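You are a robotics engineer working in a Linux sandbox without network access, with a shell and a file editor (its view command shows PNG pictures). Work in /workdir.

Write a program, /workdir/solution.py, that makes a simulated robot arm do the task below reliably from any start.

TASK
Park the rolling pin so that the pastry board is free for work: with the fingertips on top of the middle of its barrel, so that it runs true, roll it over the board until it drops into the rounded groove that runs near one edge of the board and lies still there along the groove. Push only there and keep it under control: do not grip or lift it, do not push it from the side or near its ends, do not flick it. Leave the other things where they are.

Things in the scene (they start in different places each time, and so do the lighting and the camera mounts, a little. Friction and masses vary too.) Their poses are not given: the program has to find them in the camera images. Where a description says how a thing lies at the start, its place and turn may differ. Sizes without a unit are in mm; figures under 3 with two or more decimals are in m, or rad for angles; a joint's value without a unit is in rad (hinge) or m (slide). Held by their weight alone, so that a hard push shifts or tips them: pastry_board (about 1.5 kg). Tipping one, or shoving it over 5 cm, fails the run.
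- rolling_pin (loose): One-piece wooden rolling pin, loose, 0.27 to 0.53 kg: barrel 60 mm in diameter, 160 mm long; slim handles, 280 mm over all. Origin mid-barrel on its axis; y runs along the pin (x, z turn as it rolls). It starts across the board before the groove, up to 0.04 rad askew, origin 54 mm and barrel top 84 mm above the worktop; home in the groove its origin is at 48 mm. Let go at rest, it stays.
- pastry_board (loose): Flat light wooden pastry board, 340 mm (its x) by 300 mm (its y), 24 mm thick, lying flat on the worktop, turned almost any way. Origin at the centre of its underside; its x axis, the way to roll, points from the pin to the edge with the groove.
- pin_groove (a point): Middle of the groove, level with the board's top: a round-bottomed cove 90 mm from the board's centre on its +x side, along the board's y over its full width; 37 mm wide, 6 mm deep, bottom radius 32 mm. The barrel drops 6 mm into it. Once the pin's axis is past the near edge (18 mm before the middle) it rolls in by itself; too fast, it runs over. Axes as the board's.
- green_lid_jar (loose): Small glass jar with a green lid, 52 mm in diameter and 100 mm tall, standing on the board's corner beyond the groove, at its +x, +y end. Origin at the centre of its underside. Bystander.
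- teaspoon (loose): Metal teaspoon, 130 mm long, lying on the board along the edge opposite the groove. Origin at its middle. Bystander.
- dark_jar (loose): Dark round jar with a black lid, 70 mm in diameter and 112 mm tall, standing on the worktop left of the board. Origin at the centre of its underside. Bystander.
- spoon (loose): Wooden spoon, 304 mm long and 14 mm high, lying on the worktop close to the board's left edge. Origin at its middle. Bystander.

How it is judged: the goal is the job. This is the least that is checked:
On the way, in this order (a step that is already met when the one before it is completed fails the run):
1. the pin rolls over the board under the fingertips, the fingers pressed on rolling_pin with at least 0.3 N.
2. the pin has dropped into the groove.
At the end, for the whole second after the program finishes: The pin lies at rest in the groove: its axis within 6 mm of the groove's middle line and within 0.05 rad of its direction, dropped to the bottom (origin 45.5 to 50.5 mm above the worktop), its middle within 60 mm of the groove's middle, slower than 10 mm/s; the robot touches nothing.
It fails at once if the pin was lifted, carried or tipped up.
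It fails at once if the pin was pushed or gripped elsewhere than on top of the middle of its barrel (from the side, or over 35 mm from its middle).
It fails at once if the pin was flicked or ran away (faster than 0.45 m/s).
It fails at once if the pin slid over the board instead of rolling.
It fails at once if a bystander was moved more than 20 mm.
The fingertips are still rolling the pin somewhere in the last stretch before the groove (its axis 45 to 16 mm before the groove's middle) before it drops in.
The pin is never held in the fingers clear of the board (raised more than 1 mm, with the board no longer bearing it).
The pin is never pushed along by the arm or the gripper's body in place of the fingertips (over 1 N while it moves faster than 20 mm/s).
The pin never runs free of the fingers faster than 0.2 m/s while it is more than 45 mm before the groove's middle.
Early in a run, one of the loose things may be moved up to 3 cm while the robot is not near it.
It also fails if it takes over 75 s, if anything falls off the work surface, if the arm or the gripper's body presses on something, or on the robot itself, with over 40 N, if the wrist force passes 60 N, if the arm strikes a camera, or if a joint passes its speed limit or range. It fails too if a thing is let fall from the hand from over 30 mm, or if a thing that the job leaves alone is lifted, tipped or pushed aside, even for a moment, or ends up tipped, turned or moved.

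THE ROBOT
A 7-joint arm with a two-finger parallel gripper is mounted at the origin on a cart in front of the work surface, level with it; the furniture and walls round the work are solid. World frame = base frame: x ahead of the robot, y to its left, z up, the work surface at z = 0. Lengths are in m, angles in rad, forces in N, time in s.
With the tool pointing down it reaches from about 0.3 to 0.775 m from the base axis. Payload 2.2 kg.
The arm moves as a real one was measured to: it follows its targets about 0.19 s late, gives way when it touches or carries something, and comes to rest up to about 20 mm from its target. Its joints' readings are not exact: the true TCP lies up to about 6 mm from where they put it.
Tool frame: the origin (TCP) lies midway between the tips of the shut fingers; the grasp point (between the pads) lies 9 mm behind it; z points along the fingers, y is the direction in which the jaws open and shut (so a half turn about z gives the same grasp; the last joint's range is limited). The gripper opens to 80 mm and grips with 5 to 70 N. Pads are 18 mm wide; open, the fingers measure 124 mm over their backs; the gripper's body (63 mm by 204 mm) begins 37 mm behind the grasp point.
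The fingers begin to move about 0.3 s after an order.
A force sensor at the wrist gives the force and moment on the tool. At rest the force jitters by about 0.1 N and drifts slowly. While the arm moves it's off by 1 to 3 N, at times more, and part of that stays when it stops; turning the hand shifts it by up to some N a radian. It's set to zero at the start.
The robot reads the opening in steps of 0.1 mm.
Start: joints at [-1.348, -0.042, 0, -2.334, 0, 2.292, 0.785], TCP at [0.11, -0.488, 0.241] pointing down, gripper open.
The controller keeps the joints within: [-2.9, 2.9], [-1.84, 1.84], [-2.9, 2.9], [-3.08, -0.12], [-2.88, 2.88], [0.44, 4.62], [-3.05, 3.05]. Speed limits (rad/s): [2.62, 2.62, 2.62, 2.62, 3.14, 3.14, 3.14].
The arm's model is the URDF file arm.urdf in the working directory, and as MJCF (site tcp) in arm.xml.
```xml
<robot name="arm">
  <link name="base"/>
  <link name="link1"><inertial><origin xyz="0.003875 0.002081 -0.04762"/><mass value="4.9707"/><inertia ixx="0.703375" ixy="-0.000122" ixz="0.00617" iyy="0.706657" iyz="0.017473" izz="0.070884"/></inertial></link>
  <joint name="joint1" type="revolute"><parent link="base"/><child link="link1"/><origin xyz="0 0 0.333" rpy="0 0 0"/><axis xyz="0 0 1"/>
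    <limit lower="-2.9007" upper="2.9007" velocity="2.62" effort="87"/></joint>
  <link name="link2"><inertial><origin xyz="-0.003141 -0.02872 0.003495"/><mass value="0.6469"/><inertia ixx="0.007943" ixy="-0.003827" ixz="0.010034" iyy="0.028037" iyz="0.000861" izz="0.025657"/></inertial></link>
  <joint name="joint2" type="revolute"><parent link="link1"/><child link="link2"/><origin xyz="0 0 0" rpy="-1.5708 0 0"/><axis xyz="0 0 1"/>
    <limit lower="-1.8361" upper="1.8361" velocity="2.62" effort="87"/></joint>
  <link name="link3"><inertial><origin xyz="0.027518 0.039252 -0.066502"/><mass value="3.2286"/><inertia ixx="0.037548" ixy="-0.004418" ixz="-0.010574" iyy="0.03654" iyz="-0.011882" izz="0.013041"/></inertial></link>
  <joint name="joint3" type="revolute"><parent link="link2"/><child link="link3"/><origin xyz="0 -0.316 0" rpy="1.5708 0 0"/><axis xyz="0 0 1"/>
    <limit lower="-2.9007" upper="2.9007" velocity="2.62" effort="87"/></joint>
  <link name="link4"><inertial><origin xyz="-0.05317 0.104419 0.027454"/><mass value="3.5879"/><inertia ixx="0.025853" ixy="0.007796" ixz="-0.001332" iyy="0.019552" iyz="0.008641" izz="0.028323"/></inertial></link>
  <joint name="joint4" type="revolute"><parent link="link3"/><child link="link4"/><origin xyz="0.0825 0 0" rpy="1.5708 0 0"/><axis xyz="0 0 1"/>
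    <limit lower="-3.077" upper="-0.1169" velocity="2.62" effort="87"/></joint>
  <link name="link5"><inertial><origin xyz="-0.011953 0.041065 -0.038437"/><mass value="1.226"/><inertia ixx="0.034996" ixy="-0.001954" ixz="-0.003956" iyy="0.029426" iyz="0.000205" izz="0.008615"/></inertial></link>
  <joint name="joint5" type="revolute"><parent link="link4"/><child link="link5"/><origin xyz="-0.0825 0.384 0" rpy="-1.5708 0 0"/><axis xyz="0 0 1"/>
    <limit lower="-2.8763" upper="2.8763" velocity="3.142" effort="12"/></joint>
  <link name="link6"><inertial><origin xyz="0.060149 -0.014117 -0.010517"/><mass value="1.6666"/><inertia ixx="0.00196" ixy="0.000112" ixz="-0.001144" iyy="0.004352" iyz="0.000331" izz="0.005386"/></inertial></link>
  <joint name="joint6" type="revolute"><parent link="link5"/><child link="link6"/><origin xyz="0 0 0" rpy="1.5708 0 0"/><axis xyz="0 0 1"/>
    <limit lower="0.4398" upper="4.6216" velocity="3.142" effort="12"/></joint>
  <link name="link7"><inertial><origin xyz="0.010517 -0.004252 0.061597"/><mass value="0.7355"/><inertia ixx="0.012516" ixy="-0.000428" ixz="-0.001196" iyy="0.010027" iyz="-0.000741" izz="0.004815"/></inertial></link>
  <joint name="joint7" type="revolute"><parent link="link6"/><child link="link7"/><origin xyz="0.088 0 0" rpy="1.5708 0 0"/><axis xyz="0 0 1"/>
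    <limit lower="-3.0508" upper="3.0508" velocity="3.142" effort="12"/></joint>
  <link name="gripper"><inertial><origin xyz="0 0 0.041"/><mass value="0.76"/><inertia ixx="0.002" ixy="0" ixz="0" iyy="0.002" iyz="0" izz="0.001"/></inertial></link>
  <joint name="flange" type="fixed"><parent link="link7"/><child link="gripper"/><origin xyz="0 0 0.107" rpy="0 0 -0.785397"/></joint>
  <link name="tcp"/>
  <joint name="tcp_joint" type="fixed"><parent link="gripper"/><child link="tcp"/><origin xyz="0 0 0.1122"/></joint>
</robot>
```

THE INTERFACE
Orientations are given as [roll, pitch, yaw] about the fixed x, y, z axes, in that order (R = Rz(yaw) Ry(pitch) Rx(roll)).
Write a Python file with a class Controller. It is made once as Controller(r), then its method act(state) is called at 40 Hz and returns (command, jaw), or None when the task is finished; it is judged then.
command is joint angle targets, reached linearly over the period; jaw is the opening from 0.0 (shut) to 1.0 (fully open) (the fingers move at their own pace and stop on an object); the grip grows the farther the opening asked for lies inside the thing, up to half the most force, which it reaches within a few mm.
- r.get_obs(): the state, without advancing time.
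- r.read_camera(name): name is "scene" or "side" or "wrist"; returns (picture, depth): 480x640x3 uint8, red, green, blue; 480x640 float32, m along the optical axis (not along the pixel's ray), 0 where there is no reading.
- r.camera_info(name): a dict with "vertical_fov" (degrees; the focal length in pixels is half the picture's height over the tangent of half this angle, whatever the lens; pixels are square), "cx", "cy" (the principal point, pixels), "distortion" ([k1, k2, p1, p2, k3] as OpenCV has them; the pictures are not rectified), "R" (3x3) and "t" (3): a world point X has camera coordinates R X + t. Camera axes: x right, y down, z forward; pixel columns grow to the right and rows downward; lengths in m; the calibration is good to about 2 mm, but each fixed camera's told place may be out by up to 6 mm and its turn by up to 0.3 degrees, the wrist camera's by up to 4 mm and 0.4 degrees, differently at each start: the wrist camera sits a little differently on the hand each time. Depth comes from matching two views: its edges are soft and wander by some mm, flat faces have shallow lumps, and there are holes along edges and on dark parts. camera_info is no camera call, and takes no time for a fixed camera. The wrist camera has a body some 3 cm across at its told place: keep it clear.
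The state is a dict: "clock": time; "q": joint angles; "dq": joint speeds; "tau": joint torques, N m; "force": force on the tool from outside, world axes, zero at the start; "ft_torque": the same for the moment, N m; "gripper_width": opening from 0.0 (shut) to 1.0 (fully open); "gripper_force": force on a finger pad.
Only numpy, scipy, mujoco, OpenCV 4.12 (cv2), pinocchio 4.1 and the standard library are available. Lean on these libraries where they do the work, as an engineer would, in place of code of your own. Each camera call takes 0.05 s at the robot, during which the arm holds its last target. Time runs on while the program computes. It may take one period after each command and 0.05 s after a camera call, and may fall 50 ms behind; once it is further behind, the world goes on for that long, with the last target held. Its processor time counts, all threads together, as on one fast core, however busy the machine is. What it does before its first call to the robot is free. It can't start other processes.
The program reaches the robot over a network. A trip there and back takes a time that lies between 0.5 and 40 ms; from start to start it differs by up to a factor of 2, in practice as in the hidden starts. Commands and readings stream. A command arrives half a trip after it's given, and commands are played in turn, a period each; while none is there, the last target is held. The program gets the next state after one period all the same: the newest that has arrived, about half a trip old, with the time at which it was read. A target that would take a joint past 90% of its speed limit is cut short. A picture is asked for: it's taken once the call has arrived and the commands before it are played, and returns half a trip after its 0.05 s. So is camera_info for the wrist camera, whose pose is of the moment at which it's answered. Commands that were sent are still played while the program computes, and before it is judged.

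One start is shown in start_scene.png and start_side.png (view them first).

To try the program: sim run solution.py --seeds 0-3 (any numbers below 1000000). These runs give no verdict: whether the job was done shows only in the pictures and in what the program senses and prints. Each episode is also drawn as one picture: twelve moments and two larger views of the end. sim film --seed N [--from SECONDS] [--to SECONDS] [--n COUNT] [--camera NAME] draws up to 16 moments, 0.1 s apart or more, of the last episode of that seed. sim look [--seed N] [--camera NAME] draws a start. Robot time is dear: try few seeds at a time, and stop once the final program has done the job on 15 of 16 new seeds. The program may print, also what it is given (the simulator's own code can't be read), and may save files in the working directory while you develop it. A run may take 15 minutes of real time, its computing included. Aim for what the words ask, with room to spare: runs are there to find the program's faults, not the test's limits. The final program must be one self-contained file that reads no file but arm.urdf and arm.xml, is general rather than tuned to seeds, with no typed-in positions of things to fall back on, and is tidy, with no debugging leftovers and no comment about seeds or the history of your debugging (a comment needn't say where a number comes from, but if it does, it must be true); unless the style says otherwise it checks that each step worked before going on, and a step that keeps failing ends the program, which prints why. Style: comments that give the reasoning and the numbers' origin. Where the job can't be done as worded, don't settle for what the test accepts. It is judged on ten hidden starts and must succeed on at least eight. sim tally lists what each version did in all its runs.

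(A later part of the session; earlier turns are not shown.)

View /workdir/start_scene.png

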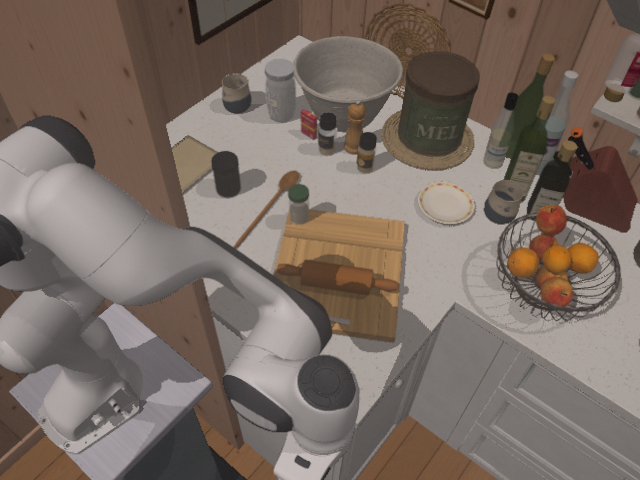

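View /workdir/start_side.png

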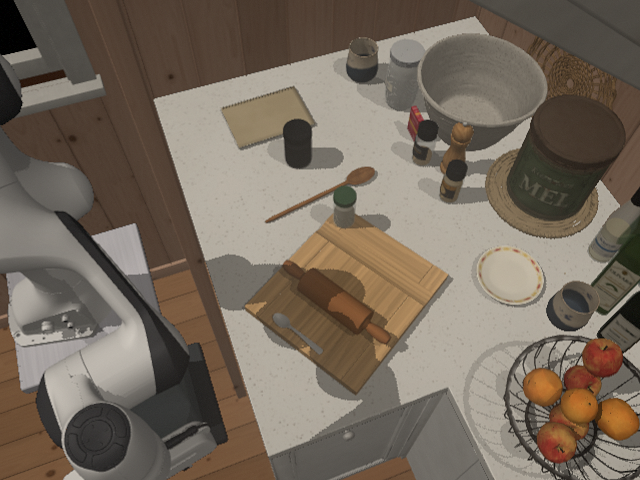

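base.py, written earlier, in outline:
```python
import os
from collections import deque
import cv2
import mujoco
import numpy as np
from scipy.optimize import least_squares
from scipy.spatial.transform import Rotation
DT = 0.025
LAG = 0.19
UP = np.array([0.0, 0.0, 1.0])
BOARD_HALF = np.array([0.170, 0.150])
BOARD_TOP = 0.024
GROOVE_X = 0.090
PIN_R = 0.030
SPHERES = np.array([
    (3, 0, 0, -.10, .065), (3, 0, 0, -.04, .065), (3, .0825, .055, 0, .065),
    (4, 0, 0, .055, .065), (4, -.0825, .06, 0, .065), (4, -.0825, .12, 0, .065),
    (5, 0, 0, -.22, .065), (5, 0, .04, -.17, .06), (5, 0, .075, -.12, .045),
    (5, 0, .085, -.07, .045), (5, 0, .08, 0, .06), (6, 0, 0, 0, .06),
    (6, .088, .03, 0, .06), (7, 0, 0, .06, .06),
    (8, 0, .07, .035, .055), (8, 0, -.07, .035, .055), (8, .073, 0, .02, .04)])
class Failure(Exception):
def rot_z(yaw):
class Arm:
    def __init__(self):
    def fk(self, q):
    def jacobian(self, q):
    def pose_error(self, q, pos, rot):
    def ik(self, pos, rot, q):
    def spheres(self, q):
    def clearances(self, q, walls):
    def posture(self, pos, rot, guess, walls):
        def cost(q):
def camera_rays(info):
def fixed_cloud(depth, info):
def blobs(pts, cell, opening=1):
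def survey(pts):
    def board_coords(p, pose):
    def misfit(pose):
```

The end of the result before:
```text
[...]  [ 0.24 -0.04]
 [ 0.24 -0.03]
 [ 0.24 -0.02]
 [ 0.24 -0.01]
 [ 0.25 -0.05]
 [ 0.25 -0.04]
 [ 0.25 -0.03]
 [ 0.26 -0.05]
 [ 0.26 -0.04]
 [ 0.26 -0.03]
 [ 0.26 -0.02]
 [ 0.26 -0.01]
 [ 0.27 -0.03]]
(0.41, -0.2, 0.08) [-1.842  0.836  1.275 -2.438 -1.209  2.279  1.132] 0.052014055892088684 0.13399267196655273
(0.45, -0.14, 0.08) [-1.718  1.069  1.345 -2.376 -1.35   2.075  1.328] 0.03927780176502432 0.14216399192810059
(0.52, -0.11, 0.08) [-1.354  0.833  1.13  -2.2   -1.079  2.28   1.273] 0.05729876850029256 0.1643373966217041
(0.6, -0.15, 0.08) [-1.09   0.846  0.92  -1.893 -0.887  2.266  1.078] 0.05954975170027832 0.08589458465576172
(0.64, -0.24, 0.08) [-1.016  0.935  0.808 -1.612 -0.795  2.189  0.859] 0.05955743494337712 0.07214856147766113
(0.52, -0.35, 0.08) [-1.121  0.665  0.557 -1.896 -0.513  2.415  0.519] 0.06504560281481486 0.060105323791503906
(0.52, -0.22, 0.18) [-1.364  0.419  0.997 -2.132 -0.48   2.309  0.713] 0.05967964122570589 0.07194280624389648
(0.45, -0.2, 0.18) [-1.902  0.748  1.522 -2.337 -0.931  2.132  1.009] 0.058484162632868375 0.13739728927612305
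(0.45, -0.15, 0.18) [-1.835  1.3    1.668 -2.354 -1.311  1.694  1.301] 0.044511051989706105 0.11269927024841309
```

```bash
cd /workdir; cat > exp1.py <<'E'

import pickle,time
class Controller:
    def __init__(s,r):
        cv2.setNumThreads(1)
        s.r=r;s.arm=Arm();s.log=[];s.pics=[];s.g=s.run();s.jaw=1.;s.tag=''
    def act(s,st):
        s.st=st
        try: q=next(s.g)
        except StopIteration:
            pickle.dump((s.log,s.pics),open('d/e1_%d.pkl'%(time.time()*10),'wb'));return None
        s.log.append((s.tag,q.copy(),st));s.q=q
        return q,s.jaw
    def pic(s):
        s.pics.append((*s.r.read_camera('wrist'),s.r.camera_info('wrist'),s.st))
    def jm(s,q,T):
        a=s.q.copy();n=int(T/DT)
        for i in range(1,n+1):
            u=i/n;yield a+(q-a)*u*u*(3-2*u)
    def lin(s,dp,T):
        p,R=s.arm.fk(s.q);n=int(T/DT)
        for i in range(1,n+1):
            yield s.arm.ik(p+dp*i/n,R,s.q)
    def hold(s,T):
        for i in range(int(T/DT)): yield s.q
    def integ(s,q,T):
        for i in range(int(T/DT)): yield s.q+2*DT*(q-s.st['q'])
    def run(s):
        s.q=s.st['q'].copy()
        cl=np.vstack([fixed_cloud(s.r.read_camera(c)[1],s.r.camera_info(c)) for c in ('side','scene')])
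        b,pin=survey(cl);w=find_walls(cl,s.arm,s.q)
        yield s.q
        print('t',s.st['clock'])
        B=rot_z(b[2]);ex=B[:,0]
        best=None
        g=np.array([-1.1,.5,.7,-2.2,-.5,2.5,.8])
        for sg in (1,-1):
            R=np.c_[np.cross(sg*ex,-UP),sg*ex,-UP]
            g[6]=(0.8-np.arctan2(R[1,0],R[0,0])+np.pi)%(2*np.pi)-np.pi
            q=s.arm.posture(np.r_[pin,.105],R,g,w)
            if best is None or abs(q[6])<abs(best[0][6]):best=q,R
        q,R=best;gx=.09-(pin-b[:2])@ex[:2]
        qh=s.arm.posture(np.r_[pin,.18]+ex*gx/2,R,q,w);print(q,qh,min(s.arm.clearances(s.q+(qh-s.q)*u,w).min() for u in np.linspace(0,1,20)),min(s.arm.fk(s.q+(qh-s.q)*u)[0][2] for u in np.linspace(0,1,20)))
        s.tag='go';yield from s.jm(qh,3);yield from s.hold(.6);s.pic()
        s.tag='int';s.jaw=0.;yield from s.integ(qh,2);s.pic()
        s.tag='go2';yield from s.jm(q+s.q-qh,2);yield from s.hold(.4);yield from s.integ(q,2);s.pic()
        s.tag='x';yield from s.lin(ex*.05,1.25);yield from s.hold(.7);yield from s.lin(-ex*.05,1.25);yield from s.hold(.7)
        s.tag='z';yield from s.lin(UP*.03,1.);yield from s.hold(.7);yield from s.lin(-UP*.03,1.);yield from s.hold(.7)
        s.tag='int2';yield from s.integ(q,1.5);s.pic()
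        s.tag='touch';f0=s.st['force'][2]
        for i in range(200):
            yield from s.lin(-UP*.0003,DT*1.01)
            if s.st['force'][2]-f0>6:break
        yield from s.hold(.6);s.pic()
        s.tag='roll';yield from s.lin(ex*.03,1.5);yield from s.hold(.6);s.pic()
        s.tag='lift';yield from s.lin(UP*.04,1.5);yield from s.hold(.6);s.pic()
        s.pics.append((b,pin))
E
cat base.py exp1.py > e.py; sim run e.py --seeds 2-2; ls pics d
```

```text
seed 2: ran (28.53 s, 0.43 s of it while the program computed)
  peaks (forces smoothed over 0.04 s; joint_speed as a share of its limit): {'wrist_N': 14.41, 'joint_speed': 0.2}
  printed:
    jar [0.12845608 0.12314821] [np.int64(451), np.int64(0)] pin [-0.01972763  0.01738354] board [ 0.51041839 -0.25577505  2.25538418] 0.005077844253693727
    t 0.525
    [-1.17273982  0.53347811  0.67323572 -2.07871574 -0.51599693  2.44364015
     -0.06019988] [-1.50650888  0.29850524  1.04644899 -2.25929525 -0.37620234  2.37600391
     -0.10162129] 0.059517754834679054 0.17057801746458445
seed 2 drawn, picture: /workdir/pics/film_3_2.png
1 run
d:
e1_17992156133.pkl
start_1799215330188.pkl
start_1799215330332.pkl

pics:
film_3_2.png
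look_1.png
look_2.png
look_3.png
look_4.png
look_5.png
look_6.png
m.png
```

```bash
cd /workdir; python -c "import matplotlib; print(matplotlib.__version__)"; cat > a5.py <<'E'
from base import *
import pickle,glob
np.set_printoptions(precision=1,suppress=True,linewidth=200)
arm=Arm()
log,pics=pickle.load(open(sorted(glob.glob('d/e1*'))[-1],'rb'))
b,pin=pics.pop();B=rot_z(b[2]);O=np.r_[pin,0]
for i,(tag,q,st) in enumerate(log):
    if i%6==0 and i>110:
        print(tag,'%.2f'%st['clock'],(arm.fk(q)[0]-O)@B*1e3,(arm.fk(st['q'])[0]-O)@B*1e3,st['force']@B,(q-st['q'])*1e3)
ims=[];hs=[]
for im,dep,ci,st in pics:
    P=(camera_rays(ci)*dep[...,None]-ci['t'])@ci['R']
    h=cv2.applyColorMap((np.clip((P[...,2]-.01)/.03,0,1)*255).astype('u1'),cv2.COLORMAP_TURBO);h[dep==0]=0
    ims.append(im[...,::-1]);hs.append(h)
k=[0,2,4,5]
cv2.imwrite('pics/m.png',np.hstack([np.vstack([ims[i],hs[i]]) for i in k[:3]]))
E
python a5.py
```

View /workdir/pics/m.png

View /workdir/pics/film_3_2.png

```text
go 3.35 [ 53.9   3.4 179.4] [ 58.1  20.5 173.5] [ 1.7 -0.7  0.4] [-40.6  37.3  66.8  20.5 -35.8   5.5 -61.1]
go 3.50 [ 54.9  -0.  180. ] [ 61.    8.1 175.4] [ 2.5 -0.6  0.3] [-36.4  30.4  45.6  18.1 -28.5   4.  -41.3]
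go 3.65 [ 54.9  -0.  180. ] [ 62.5   1.5 176.5] [ 2.2 -0.6  0.1] [-32.9  24.7  29.9  16.  -23.1   3.1 -26.1]
go 3.80 [ 54.9  -0.  180. ] [ 62.4   0.4 176.6] [ 2.4 -0.4  0.3] [-30.7  22.1  26.1  15.  -21.4   2.8 -19.6]
go 3.95 [ 54.9  -0.  180. ] [ 61.9   1.  176.4] [ 2.3 -0.3  0.2] [-28.7  20.4  25.9  14.5 -20.9   2.4 -16.4]
int 4.10 [ 54.5  -0.1 180.2] [ 61.7   1.3 176.2] [ 2.2 -0.3  0.1] [-29.4  20.2  27.2  14.9 -21.6   2.4 -16.3]
int 4.36 [ 52.4  -0.3 181.4] [ 61.7   1.  176.3] [ 2.3 -0.2  0. ] [-37.6  25.6  34.3  18.9 -27.4   3.  -20.7]
int 4.51 [ 50.4  -0.6 182.6] [ 60.7   0.8 177.1] [ 2.7 -0.3  0.3] [-41.   29.3  36.8  21.2 -28.8   2.8 -22.8]
int 4.66 [ 49.   -0.7 183.3] [ 58.8   0.7 178.3] [ 2.4 -0.4  0.3] [-39.3  30.   35.3  20.7 -27.5   2.6 -22.1]
int 4.81 [ 48.1  -0.9 183.7] [ 56.8   0.7 179.2] [ 2.4 -0.6 -0.1] [-35.6  28.2  32.6  18.7 -25.5   2.5 -20. ]
int 4.96 [ 47.8  -1.1 183.9] [ 55.5   0.6 179.7] [ 2.4 -0.2 -0.2] [-32.1  25.1  30.   16.6 -23.6   2.4 -18. ]
int 5.11 [ 47.7  -1.2 184. ] [ 54.8   0.3 179.9] [ 2.2 -0.3 -0.2] [-29.6  22.1  28.1  14.9 -22.1   2.3 -16.6]
int 5.26 [ 47.8  -1.3 184. ] [ 54.5   0.  179.9] [ 2.4 -0.4  0.1] [-28.3  20.   26.7  13.8 -21.2   2.3 -15.8]
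int 5.41 [ 47.9  -1.2 184. ] [ 54.5  -0.2 180. ] [ 2.5 -0.3  0.1] [-27.8  18.9  25.9  13.2 -20.8   2.4 -15.6]
int 5.56 [ 48.   -1.2 184. ] [ 54.6  -0.3 180. ] [ 2.5 -0.3  0.1] [-27.6  18.2  25.4  12.8 -20.5   2.4 -15.4]
int 5.71 [ 48.1  -1.1 184. ] [ 54.6  -0.3 180. ] [ 2.4 -0.3  0.1] [-27.3  17.6  25.1  12.5 -20.4   2.5 -15.3]
int 5.86 [ 48.2  -1.  184. ] [ 54.6  -0.3 180. ] [ 2.4 -0.2  0.1] [-27.   16.9  24.8  12.1 -20.3   2.5 -15.2]
int 6.01 [ 48.2  -0.9 184. ] [ 54.6  -0.3 180. ] [ 2.4 -0.3  0.1] [-26.8  16.3  24.5  11.8 -20.1   2.6 -15. ]
int 6.16 [ 48.3  -0.8 184. ] [ 54.6  -0.3 180. ] [ 2.5 -0.3  0.1] [-26.5  15.6  24.1  11.4 -20.    2.7 -14.9]
go2 6.41 [ 47.6  -0.9 183.5] [ 54.6  -0.3 180. ] [ 2.4 -0.2  0. ] [-22.7  18.2  19.9  13.4 -21.5   3.4 -14.4]
go2 6.56 [ 44.9  -1.3 181.8] [ 54.6  -0.3 180. ] [ 2.4 -0.3  0. ] [ -9.3  27.6   4.9  20.6 -26.8   6.1 -12.7]
go2 6.71 [ 40.7  -1.8 178.8] [ 54.   -0.5 180. ] [ 2.4 -0.4 -0.1] [ 12.3  41.  -19.3  31.4 -32.9   9.1 -10. ]
go2 6.86 [ 35.3  -2.3 174.4] [ 51.5  -0.1 179.4] [ 2.5 -0.6  0.4] [ 40.   52.9 -47.4  42.2 -37.6  11.3  -6.5]
go2 7.01 [ 29.3  -2.8 168.5] [ 46.5   1.6 176.7] [ 2.3 -0.4  0.2] [ 60.   61.1 -63.9  50.4 -40.8  11.7  -2.5]
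go2 7.16 [ 22.9  -3.1 161.2] [ 40.9   2.  171.8] [ 2.3 -0.4  0.5] [ 69.2  65.2 -71.6  55.3 -43.4  12.1   2. ]
go2 7.31 [ 16.7  -3.1 152.6] [ 35.    1.7 165.5] [ 2.4 -0.3  0.4] [ 72.9  66.9 -75.1  58.1 -45.2  12.4   6.6]
go2 7.46 [ 10.8  -2.9 143.2] [ 28.9   1.6 157.8] [ 2.2 -0.3  0.1] [ 73.6  66.6 -75.3  59.1 -46.   12.6  11.2]
go2 7.61 [  5.6  -2.5 133.6] [ 22.9   1.7 148.9] [ 2.1 -0.4  0.8] [ 71.7  63.8 -72.4  58.3 -45.7  12.3  15.6]
go2 7.76 [  1.3  -1.9 124.3] [ 17.4   2.  139.2] [ 2.7  0.1 -0.1] [ 66.9  58.6 -66.5  55.6 -44.3  11.5  19.5]
go2 7.91 [ -2.1  -1.3 116.3] [ 12.5   2.4 129.5] [2.4 0.3 0.3] [ 59.2  51.1 -57.6  51.  -41.7  10.3  22.7]
go2 8.06 [ -4.5  -0.8 110.2] [  8.5   2.7 120.4] [ 2.5 -0.3  0.4] [ 48.6  41.5 -45.8  44.4 -38.1   8.7  25.1]
go2 8.21 [ -5.7  -0.5 106.8] [  5.4   2.9 112.8] [ 2.4 -0.1 -0.1] [ 35.1  30.  -31.1  35.9 -33.3   6.6  26.4]
go2 8.36 [ -5.9  -0.5 106.4] [  3.3   2.9 107.5] [ 2.4 -0.1 -0.1] [ 20.3  17.5 -15.1  26.3 -27.9   4.5  26.6]
go2 8.51 [ -5.9  -0.5 106.4] [  2.2   2.6 105.1] [ 2.2 -0.3 -0.1] [ 13.   10.6  -7.8  20.5 -25.6   4.   26.6]
go2 8.66 [ -5.9  -0.5 106.4] [  1.7   2.3 105. ] [ 2.3 -0.4  0.1] [ 11.6   9.5  -6.7  18.6 -25.3   4.   26.6]
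go2 8.81 [ -6.2  -1.  106.3] [  1.4   2.2 105.3] [ 2.1 -0.3  0.1] [ 21.    7.5 -14.6  19.4 -26.6   4.4  37. ]
go2 8.96 [ -6.6  -1.7 106.2] [  1.1   2.2 105.1] [ 2.4 -0.1  0. ] [ 29.2   5.  -20.8  19.8 -28.1   4.8  49.3]
go2 9.11 [ -6.8  -2.3 106.3] [  0.6   1.6 104.5] [ 2.4 -0.2  0.1] [ 29.2   2.6 -20.4  18.2 -28.5   5.2  53.3]
go2 9.26 [ -6.9  -2.7 106.6] [  0.3   0.4 103.9] [ 2.4 -0.4 -0.1] [ 24.7   0.1 -17.6  15.7 -27.7   5.4  50.2]
go2 9.41 [ -7.   -2.6 107. ] [  0.1  -0.7 103.6] [ 2.5 -0.4  0.2] [ 19.6  -2.3 -14.6  12.9 -26.6   5.4  45.1]
go2 9.56 [ -6.9  -2.3 107.5] [ -0.3  -1.2 103.4] [ 2.2 -0.2  0.1] [ 15.9  -4.8 -12.1  10.3 -25.6   5.4  40.7]
go2 9.71 [ -6.8  -1.9 108.1] [ -0.6  -1.2 103.3] [ 2.2 -0.2  0.1] [ 14.1  -7.3 -10.6   8.1 -24.8   5.2  37.9]
go2 9.86 [ -6.6  -1.6 108.6] [ -0.8  -1.  103.2] [ 2.4 -0.3  0.1] [ 13.5  -9.7 -10.    6.2 -24.2   5.1  36.4]
go2 10.01 [ -6.3  -1.4 109.1] [ -0.9  -0.9 103.2] [ 2.4 -0.2  0.1] [ 13.5 -12.2  -9.8   4.6 -23.8   4.9  35.7]
go2 10.16 [ -6.1  -1.1 109.7] [ -0.9  -0.9 103.2] [ 2.4 -0.3  0. ] [ 13.4 -14.6  -9.9   2.9 -23.4   4.8  35.4]
go2 10.31 [ -5.8  -0.8 110.2] [ -0.9  -0.9 103.2] [ 2.4 -0.2  0.1] [ 13.4 -17.1  -9.9   1.3 -23.    4.7  35.2]
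go2 10.46 [ -5.5  -0.6 110.8] [ -0.9  -0.9 103.2] [ 2.4 -0.2  0.1] [ 13.3 -19.5 -10.   -0.3 -22.6   4.7  35. ]
go2 10.61 [ -5.2  -0.3 111.3] [ -0.9  -0.9 103.2] [ 2.4 -0.2  0.1] [ 13.3 -22.  -10.1  -1.9 -22.1   4.7  34.8]
x 10.86 [ -2.1  -0.2 111.6] [ -0.9  -0.9 103.2] [ 2.4 -0.2  0.1] [ 10.9 -29.7  -7.7 -13.5 -20.7   9.5  36.9]
x 11.01 [  3.9  -0.2 111.6] [ -1.   -0.9 103.4] [ 2.3 -0.2  0.1] [  6.  -42.7  -3.  -34.9 -18.1  19.1  41.1]
x 11.16 [  9.9  -0.2 111.6] [ -0.6  -1.6 103.6] [ 2.2 -0.3  0.2] [  0.2 -54.4   2.  -54.7 -15.4  27.3  43.4]
x 11.31 [ 15.9  -0.2 111.6] [  2.8  -1.9 103.2] [ 2.2 -0.1  0.3] [ -4.8 -60.6   7.  -63.7 -12.4  29.7  43.4]
x 11.46 [ 21.9  -0.2 111.6] [  8.1  -1.8 102.6] [ 2.3 -0.3  0.2] [ -9.4 -62.1  12.2 -65.5  -9.2  29.3  41.9]
x 11.61 [ 27.9  -0.2 111.6] [ 13.7  -1.7 102.4] [ 2.5 -0.3 -0.2] [-14.  -61.8  17.2 -65.5  -5.7  28.8  39.8]
x 11.76 [ 33.9  -0.2 111.6] [ 19.6  -2.1 102.4] [ 2.3 -0.7  0.2] [-18.6 -61.3  21.  -65.6  -2.   28.8  37. ]
x 11.91 [ 39.9  -0.2 111.6] [ 25.6  -2.6 102.5] [ 2.3 -0.5  0.2] [-23.2 -60.9  24.5 -65.8   2.   29.   33.9]
x 12.06 [ 44.9  -0.2 111.6] [ 31.6  -3.1 102.5] [ 2.3 -0.4 -0.1] [-27.  -58.6  27.2 -62.6   5.6  27.5  30.2]
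x 12.21 [ 44.9  -0.2 111.6] [ 37.5  -3.5 102.4] [ 2.1 -0.5 -0. ] [-26.8 -45.5  24.6 -43.2   5.6  18.7  24.4]
x 12.36 [ 44.9  -0.2 111.6] [ 40.8  -3.3 102.8] [ 2.6 -0.5  0. ] [-26.7 -36.4  23.5 -31.7   5.6  14.7  21.3]
x 12.51 [ 44.9  -0.2 111.6] [ 41.3  -2.6 103.2] [ 2.1 -0.3  0.1] [-26.1 -33.2  23.5 -28.7   5.6  13.8  21. ]
x 12.66 [ 44.9  -0.2 111.6] [ 41.2  -2.2 103.3] [ 2.2 -0.3  0.1] [-25.3 -33.   23.5 -28.4   5.6  13.6  21. ]
x 12.81 [ 40.9  -0.2 111.6] [ 41.2  -2.1 103.2] [ 2.3 -0.3  0.1] [-22.  -24.2  19.5 -14.9   2.7   7.3  19.1]
x 12.96 [ 34.9  -0.2 111.6] [ 41.1  -2.  103.2] [ 2.2 -0.5  0.1] [-17.2 -11.   13.7   5.3  -1.4  -2.   16. ]
x 13.11 [ 28.9  -0.2 111.6] [ 40.5  -1.3 103.5] [ 2.4 -0.5 -0.2] [-11.2   2.1   8.2  25.1  -5.2 -11.3  12.8]
x 13.26 [ 22.9  -0.2 111.6] [ 37.   -1.3 105.7] [ 3.  -0.8  0.1] [ -5.5  15.3   2.8  39.3  -8.7 -20.7   9.3]
x 13.41 [ 16.9  -0.2 111.6] [ 31.9  -1.1 108.8] [ 2.5 -0.2 -0.1] [ -0.9  28.3  -0.7  50.2 -11.9 -30.1   5.6]
x 13.56 [ 10.9  -0.2 111.6] [ 26.2  -0.6 110.8] [ 2.6 -0.4  0.2] [  3.8  36.8  -2.9  58.7 -14.9 -39.6   1.8]
x 13.71 [  4.9  -0.2 111.6] [ 20.5  -0.5 111.1] [ 2.4 -0.1 -0.1] [  8.5  38.9  -5.   64.  -17.7 -47.5  -2.2]
x 13.86 [ -1.1  -0.2 111.6] [ 14.8  -0.3 110.8] [ 2.1 -0.3 -0.4] [ 13.2  38.4  -7.6  66.5 -20.3 -50.1  -6.4]
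x 14.01 [ -5.1  -0.2 111.6] [  9.    0.  110.8] [ 2.4  0.1 -0. ] [ 16.2  33.4  -9.1  60.8 -20.8 -47.7  -9.3]
x 14.16 [ -5.1  -0.2 111.6] [  3.3   0.1 110.7] [ 1.9 -0.6  0.5] [ 13.8  20.4  -6.   41.1 -18.1 -39.   -9.3]
x 14.31 [ -5.1  -0.2 111.6] [  0.8  -0.4 110. ] [ 2.2 -0.6 -0.1] [ 12.3  12.3  -4.8  31.2 -17.  -35.6  -9.3]
x 14.46 [ -5.1  -0.2 111.6] [  0.5  -0.8 109.6] [ 2.5 -0.5  0. ] [ 11.5   9.8  -4.7  29.1 -16.7 -34.9  -9.3]
x 14.61 [ -5.1  -0.2 111.6] [  0.6  -1.1 109.6] [ 2.4 -0.5  0.1] [ 11.1   9.7  -4.7  28.9 -16.7 -34.7  -9.3]
z 14.76 [ -5.1  -0.2 115.3] [  0.6  -1.1 109.6] [ 2.4 -0.4 -0. ] [  6.5   2.2   1.3  28.1  -9.5 -40.4 -14.1]
z 14.91 [ -5.1  -0.2 119.8] [  0.1  -0.9 110. ] [ 2.6 -0.3  0. ] [  1.1  -6.8   8.3  25.9  -0.9 -46.  -19.8]
z 15.06 [ -5.1  -0.2 124.3] [ -1.5  -0.6 111.3] [ 2.5 -0.3  0.1] [ -4.2 -15.8  15.3  20.8   7.9 -49.2 -25.2]
z 15.21 [ -5.1  -0.2 128.8] [ -3.4  -0.5 113. ] [ 2.5 -0.5 -0.2] [ -9.6 -24.8  21.6  14.7  16.6 -51.2 -29.1]
z 15.36 [ -5.1  -0.2 133.3] [ -4.7  -1.6 115.4] [ 2.7 -0.4  0.1] [-14.8 -33.   25.2   8.8  25.4 -51.7 -33.6]
z 15.51 [ -5.1  -0.2 137.8] [ -5.6  -2.5 118.8] [ 2.7 -0.3  0.1] [-20.1 -37.1  28.2   5.2  33.9 -51.5 -38.6]
z 15.66 [ -5.1  -0.2 141.6] [ -6.   -3.3 123.3] [ 2.4 -0.5 -0. ] [-24.4 -35.9  30.2   3.7  34.6 -49.7 -39.8]
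z 15.81 [ -5.1  -0.2 141.6] [ -6.1  -3.9 128. ] [ 2.6 -0.5  0.3] [-23.4 -26.1  26.1   3.1  25.9 -41.8 -34.9]
z 15.96 [ -5.1  -0.2 141.6] [ -6.3  -3.9 130.8] [ 2.4 -0.6  0.3] [-22.6 -19.9  24.1   3.1  22.7 -37.7 -33. ]
z 16.11 [ -5.1  -0.2 141.6] [ -6.3  -3.7 131.1] [ 2.5 -0.2  0.2] [-22.5 -19.1  24.    3.1  22.5 -36.9 -32.8]
z 16.26 [ -5.1  -0.2 141.6] [ -6.4  -3.5 131.1] [ 2.4 -0.4 -0. ] [-22.2 -19.1  24.    3.1  22.5 -36.7 -32.5]
z 16.41 [ -5.1  -0.2 138.6] [ -6.4  -3.5 131.1] [ 2.4 -0.4  0.1] [-18.7 -13.2  19.5   3.   16.6 -31.8 -28.5]
z 16.56 [ -5.1  -0.2 134.1] [ -6.4  -3.5 131.1] [ 2.4 -0.4  0.1] [-13.4  -4.4  12.7   3.    7.7 -24.5 -22.6]
z 16.71 [ -5.1  -0.2 129.6] [ -6.4  -3.5 131.1] [ 2.4 -0.4  0.1] [ -8.2   4.6   5.9   3.2  -1.1 -17.3 -16.8]
z 16.86 [ -5.1  -0.2 125.1] [ -6.1  -3.6 130.4] [ 2.3 -0.3  0.3] [ -2.9  12.   -1.    3.5  -9.9 -10.1 -10.9]
z 17.01 [ -5.1  -0.2 120.6] [ -5.1  -3.3 127.4] [ 2.1 -0.6  0. ] [  2.4  14.8  -6.9   4.  -18.6  -3.   -5.1]
z 17.16 [ -5.1  -0.2 116.1] [ -3.9  -2.1 122.9] [2.6 0.  0.3] [  7.8  15.3 -11.2   4.7 -27.    4.1   0.7]
z 17.31 [ -5.1  -0.2 111.6] [ -2.8  -0.6 118.4] [ 2.3 -0.5  0.2] [ 13.2  15.5 -15.1   5.5 -30.5  11.1   6.4]
z 17.46 [ -5.1  -0.2 111.6] [ -1.8   0.8 113.9] [ 2.3 -0.2 -0.5] [ 11.1   7.5 -10.5   5.5 -23.5  11.1   6.5]
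z 17.61 [ -5.1  -0.2 111.6] [ -0.8   1.2 110.9] [ 2.2 -0.4  0.1] [  9.    2.1  -7.6   5.5 -20.4  11.    6.5]
z 17.76 [ -5.1  -0.2 111.6] [ -0.6   1.  110.5] [ 2.2 -0.5 -0. ] [  8.5   1.3  -7.4   5.5 -20.1  11.    6.4]
z 17.91 [ -5.1  -0.2 111.6] [ -0.5   0.9 110.5] [ 2.4 -0.3  0.1] [  8.3   1.3  -7.4   5.5 -20.1  11.    6.4]
int2 18.06 [ -5.   -0.3 110.7] [ -0.5   0.9 110.5] [ 2.4 -0.3 -0. ] [  7.5   3.7  -7.    6.  -19.6  11.9   2.1]
int2 18.21 [ -4.8  -0.6 109.1] [ -0.5   0.9 110.5] [ 2.3 -0.3  0.1] [  6.    8.6  -6.3   6.8 -18.6  13.8  -6.6]
int2 18.36 [ -4.7  -0.8 107.5] [ -0.4   0.7 109.9] [ 2.3 -0.3  0.3] [  4.5  12.1  -5.6   7.7 -17.4  15.  -15.3]
int2 18.51 [ -4.7  -1.  106.2] [  0.1   0.3 108.4] [ 2.5 -0.6 -0.2] [  3.   12.4  -4.9   8.5 -15.7  14.5 -23.8]
int2 18.66 [ -4.8  -0.9 105.5] [  0.6  -0.3 106.7] [ 2.3 -0.3  0.2] [  1.5  10.8  -4.1   9.4 -14.4  13.1 -27.5]
int2 18.81 [ -5.   -0.8 105.2] [  0.9  -0.5 105.3] [ 2.3 -0.5  0.1] [ -0.    9.2  -2.9  10.3 -13.1  11.4 -27.1]
int2 18.96 [ -5.3  -0.6 105.3] [  1.   -0.5 104.6] [ 2.5 -0.5  0.1] [ -1.5   8.4  -1.4  11.1 -11.9   9.9 -25.3]
int2 19.11 [ -5.6  -0.5 105.5] [  1.   -0.4 104.4] [ 2.4 -0.4  0.1] [ -3.    8.6  -0.1  12.  -10.7   8.9 -23.7]
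int2 19.26 [ -5.9  -0.3 105.6] [  1.   -0.4 104.4] [ 2.4 -0.3  0.1] [ -4.5   9.1   1.1  12.8  -9.4   8.1 -22.8]
int2 19.41 [ -6.2  -0.2 105.8] [  1.   -0.4 104.4] [ 2.5 -0.3  0. ] [ -6.    9.7   2.2  13.7  -8.2   7.5 -22.7]
touch 19.66 [ -6.4  -0.1 105. ] [  1.   -0.4 104.3] [ 2.4 -0.4  0.1] [ -5.7  11.8   1.4  14.4  -9.2   8.5 -21.4]
touch 19.81 [ -6.4  -0.1 103.2] [  0.9  -0.3 104.3] [ 2.6 -0.4  0.1] [ -3.5  15.3  -1.3  14.8 -12.5  11.1 -19.2]
touch 19.96 [ -6.4  -0.1 101.4] [  0.8  -0.1 103.6] [ 2.5 -0.5 -0. ] [ -1.3  17.4  -3.2  15.3 -15.8  12.3 -17.1]
touch 20.11 [-6.4 -0.1 99.6] [  0.9   0.2 102. ] [ 2.4 -0.3  0. ] [  1.   17.6  -4.6  15.8 -19.1  12.4 -15. ]
touch 20.26 [-6.4 -0.1 97.8] [  1.    0.4 100.1] [ 2.4 -0.4  0.1] [  3.2  17.2  -6.   16.3 -21.7  12.1 -12.9]
touch 20.41 [-6.4 -0.1 96. ] [ 1.1  0.8 98.3] [ 2.3 -0.3 -0. ] [  5.4  16.9  -7.4  16.8 -22.3  11.8 -10.8]
touch 20.56 [-6.4 -0.1 94.2] [ 1.1  1.1 96.5] [ 2.3 -0.4  0.1] [  7.7  16.7  -8.8  17.4 -22.5  11.6  -8.7]
touch 20.71 [-6.4 -0.1 92.4] [ 1.1  1.5 94.8] [ 2.3 -0.6  0.1] [  9.9  16.6 -10.2  18.  -22.7  11.4  -6.7]
touch 20.86 [-6.4 -0.1 90.6] [ 1.1  1.8 93. ] [ 2.2 -0.1  0. ] [ 12.1  16.5 -11.6  18.6 -22.8  11.2  -4.6]
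touch 21.01 [-6.4 -0.1 88.8] [ 1.2  2.1 91.2] [ 2.4 -0.5  0.3] [ 13.2  16.6 -12.2  19.3 -23.1  10.8  -2.5]
touch 21.16 [-6.4 -0.1 87. ] [ 1.3  2.2 89.4] [ 2.5 -0.3 -0. ] [ 13.5  16.9 -12.3  20.  -23.6  10.5  -0.5]
touch 21.31 [-6.4 -0.1 85.2] [ 1.5  2.2 87.6] [ 2.6 -0.4  0.1] [ 13.6  17.2 -12.2  20.6 -24.1  10.2   1.6]
touch 21.46 [-6.4 -0.1 83.4] [ 0.7  2.3 87.2] [2.5 0.2 2.4] [ 14.3  19.5 -13.   20.  -24.8  10.6   3.6]
touch 21.61 [-6.4 -0.1 81.6] [-0.2  2.3 87.2] [2.5 0.  2.7] [ 14.7  22.7 -13.8  19.5 -25.7  11.6   5.7]
touch 21.76 [-6.4 -0.1 79.8] [-0.9  2.4 87.1] [2.3 0.  3.8] [ 15.   26.  -14.5  19.2 -26.6  12.3   7.7]
touch 21.91 [-6.4 -0.1 78. ] [-1.8  2.4 87. ] [2.2 0.1 4.9] [ 15.4  29.1 -15.2  18.8 -27.5  13.    9.7]
touch 22.06 [-6.4 -0.1 76.2] [-2.6  2.5 87. ] [2.1 0.1 5.7] [ 15.8  32.3 -15.9  18.4 -28.3  13.6  11.7]
touch 22.21 [-6.4 -0.1 75.9] [-3.5  2.5 86.9] [2.4 0.2 7. ] [ 14.3  32.3 -14.2  17.3 -26.6  12.1  12. ]
touch 22.36 [-6.4 -0.1 75.9] [-4.   2.5 86.9] [2.4 0.3 7. ] [ 13.1  32.  -12.8  16.3 -25.5  11.2  12. ]
touch 22.51 [-6.4 -0.1 75.9] [-4.1  2.5 86.9] [2.4 0.3 7. ] [ 12.8  32.  -12.5  16.1 -25.3  11.2  12. ]
touch 22.66 [-6.4 -0.1 75.9] [-4.1  2.5 86.9] [2.4 0.3 6.9] [ 12.8  32.  -12.5  16.1 -25.2  11.2  12. ]
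roll 22.92 [-3.4 -0.1 75.9] [-4.1  2.5 86.9] [2.5 0.3 7. ] [ 10.9  25.9 -10.9   5.4 -25.3  16.3  15.1]
roll 23.07 [-0.4 -0.1 75.9] [-4.1  2.5 86.9] [2.4 0.6 6.9] [  9.1  19.8  -9.4  -5.3 -25.1  21.3  18.1]
roll 23.22 [ 2.6 -0.1 75.9] [-4.1  2.5 86.9] [2.2 0.3 5.3] [  7.2  13.7  -7.8 -15.9 -24.7  26.3  21.1]
roll 23.37 [ 5.6 -0.1 75.9] [-3.9  2.4 86.7] [2.9 1.9 9.6] [  5.3   7.6  -6.2 -26.1 -24.3  31.   24. ]
roll 23.52 [ 8.6 -0.1 75.9] [-3.9  2.3 86.7] [ 2.5  3.3 11.8] [  3.6   1.7  -4.6 -36.2 -23.3  35.   27. ]
roll 23.67 [11.6 -0.1 75.9] [-3.3  2.3 86.7] [ 2.3  3.6 11.6] [  1.9  -2.7  -2.9 -44.  -22.4  37.6  30. ]
roll 23.82 [14.6 -0.1 75.9] [-1.1  2.1 86.4] [ 2.7  3.4 11.8] [  0.2  -4.3  -1.2 -46.4 -22.2  38.2  32.9]
roll 23.97 [17.6 -0.1 75.9] [ 2.2  2.1 86.1] [ 3.2  3.2 11.7] [ -1.5  -3.7   0.4 -45.3 -22.1  37.2  35.8]
roll 24.12 [20.6 -0.1 75.9] [ 4.7  2.  86.6] [ 2.2  2.1 10.8] [ -3.2  -2.1   2.1 -45.1 -21.9  35.6  38.7]
roll 24.27 [23.6 -0.1 75.9] [ 6.9  1.8 86.5] [ 2.   3.  11.3] [ -4.8  -3.2   3.8 -47.  -21.7  34.5  40.4]
roll 24.42 [23.6 -0.1 75.9] [ 9.2  1.7 86.5] [ 2.2  3.1 11.7] [ -4.8   2.5   3.9 -38.1 -21.7  29.4  37.9]
roll 24.57 [23.6 -0.1 75.9] [11.2  1.7 86.5] [ 2.3  2.4 11.7] [ -4.8   7.1   3.8 -30.9 -21.7  25.3  36.3]
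roll 24.72 [23.6 -0.1 75.9] [11.8  1.7 86.5] [ 2.4  2.4 11.6] [ -4.8   8.6   3.9 -28.5 -21.7  23.8  35.8]
lift 24.87 [23.6 -0.1 76.6] [11.9  1.7 86.5] [ 2.3  2.5 11.6] [ -5.8   7.3   5.2 -28.5 -20.3  22.6  34.9]
lift 25.12 [23.6 -0.1 80.6] [11.9  1.7 86.5] [ 2.4  2.1 11. ] [-11.8  -1.3  13.  -30.4 -11.9  16.5  29.2]
lift 25.27 [23.6 -0.1 84.6] [12.1  1.7 86.6] [2.3 1.9 9.1] [-17.9  -9.3  20.7 -31.6  -3.4  10.4  23.5]
lift 25.43 [23.6 -0.1 88.6] [12.8  1.6 86.7] [2.4 2.1 7. ] [-23.9 -16.4  28.  -31.3   5.2   4.2  17.8]
lift 25.57 [23.6 -0.1 92.6] [14.   1.6 86.8] [2.4 2.3 4.9] [-28.8 -23.1  34.2 -29.8  13.9  -2.   12. ]
lift 25.73 [23.6 -0.1 96.6] [15.3  1.3 86.9] [2.4 1.6 2.4] [-30.3 -30.9  37.  -27.9  22.7  -8.2   6.1]
lift 25.88 [ 23.6  -0.1 100.6] [17.  -0.4 87.1] [ 2.3 -0.1 -0.1] [-31.9 -39.5  37.8 -26.3  27.4 -14.5   0.2]
lift 26.02 [ 23.6  -0.1 104.6] [18.1 -3.6 88.6] [ 2.5 -0.3  0.1] [-34.6 -47.4  37.2 -26.6  29.4 -20.8  -5.7]
lift 26.18 [ 23.6  -0.1 108.6] [17.6 -5.1 92. ] [ 2.3 -0.1 -0.2] [-35.3 -50.9  37.3 -26.8  31.3 -27.1 -11.8]
lift 26.32 [ 23.6  -0.1 112.6] [16.9 -5.5 96.1] [ 2.6 -0.   0.1] [-34.8 -51.3  37.6 -25.5  33.  -33.5 -17.8]
lift 26.48 [ 23.6  -0.1 115.9] [ 16.8  -5.7 100.3] [ 2.2 -0.3 -0.1] [-33.7 -49.5  36.3 -23.9  33.1 -35.2 -22.9]
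lift 26.62 [ 23.6  -0.1 115.9] [ 16.9  -5.9 104.3] [ 2.3 -0.3  0.3] [-28.2 -40.6  28.8 -22.3  25.7 -29.3 -22.9]
lift 26.77 [ 23.6  -0.1 115.9] [ 17.   -5.8 106.7] [ 2.3 -0.2  0.2] [-26.1 -34.5  25.6 -20.6  22.8 -26.5 -22.9]
lift 26.93 [ 23.6  -0.1 115.9] [ 17.4  -5.6 106.8] [ 2.4 -0.  -0. ] [-25.9 -33.3  25.4 -19.3  22.5 -26.3 -22.9]
Traceback (most recent call last):
  File "<string>", line 1, in <module>
    import matplotlib; print(matplotlib.__version__)
    ^^^^^^^^^^^^^^^^^
ModuleNotFoundError: No module named 'matplotlib'
```

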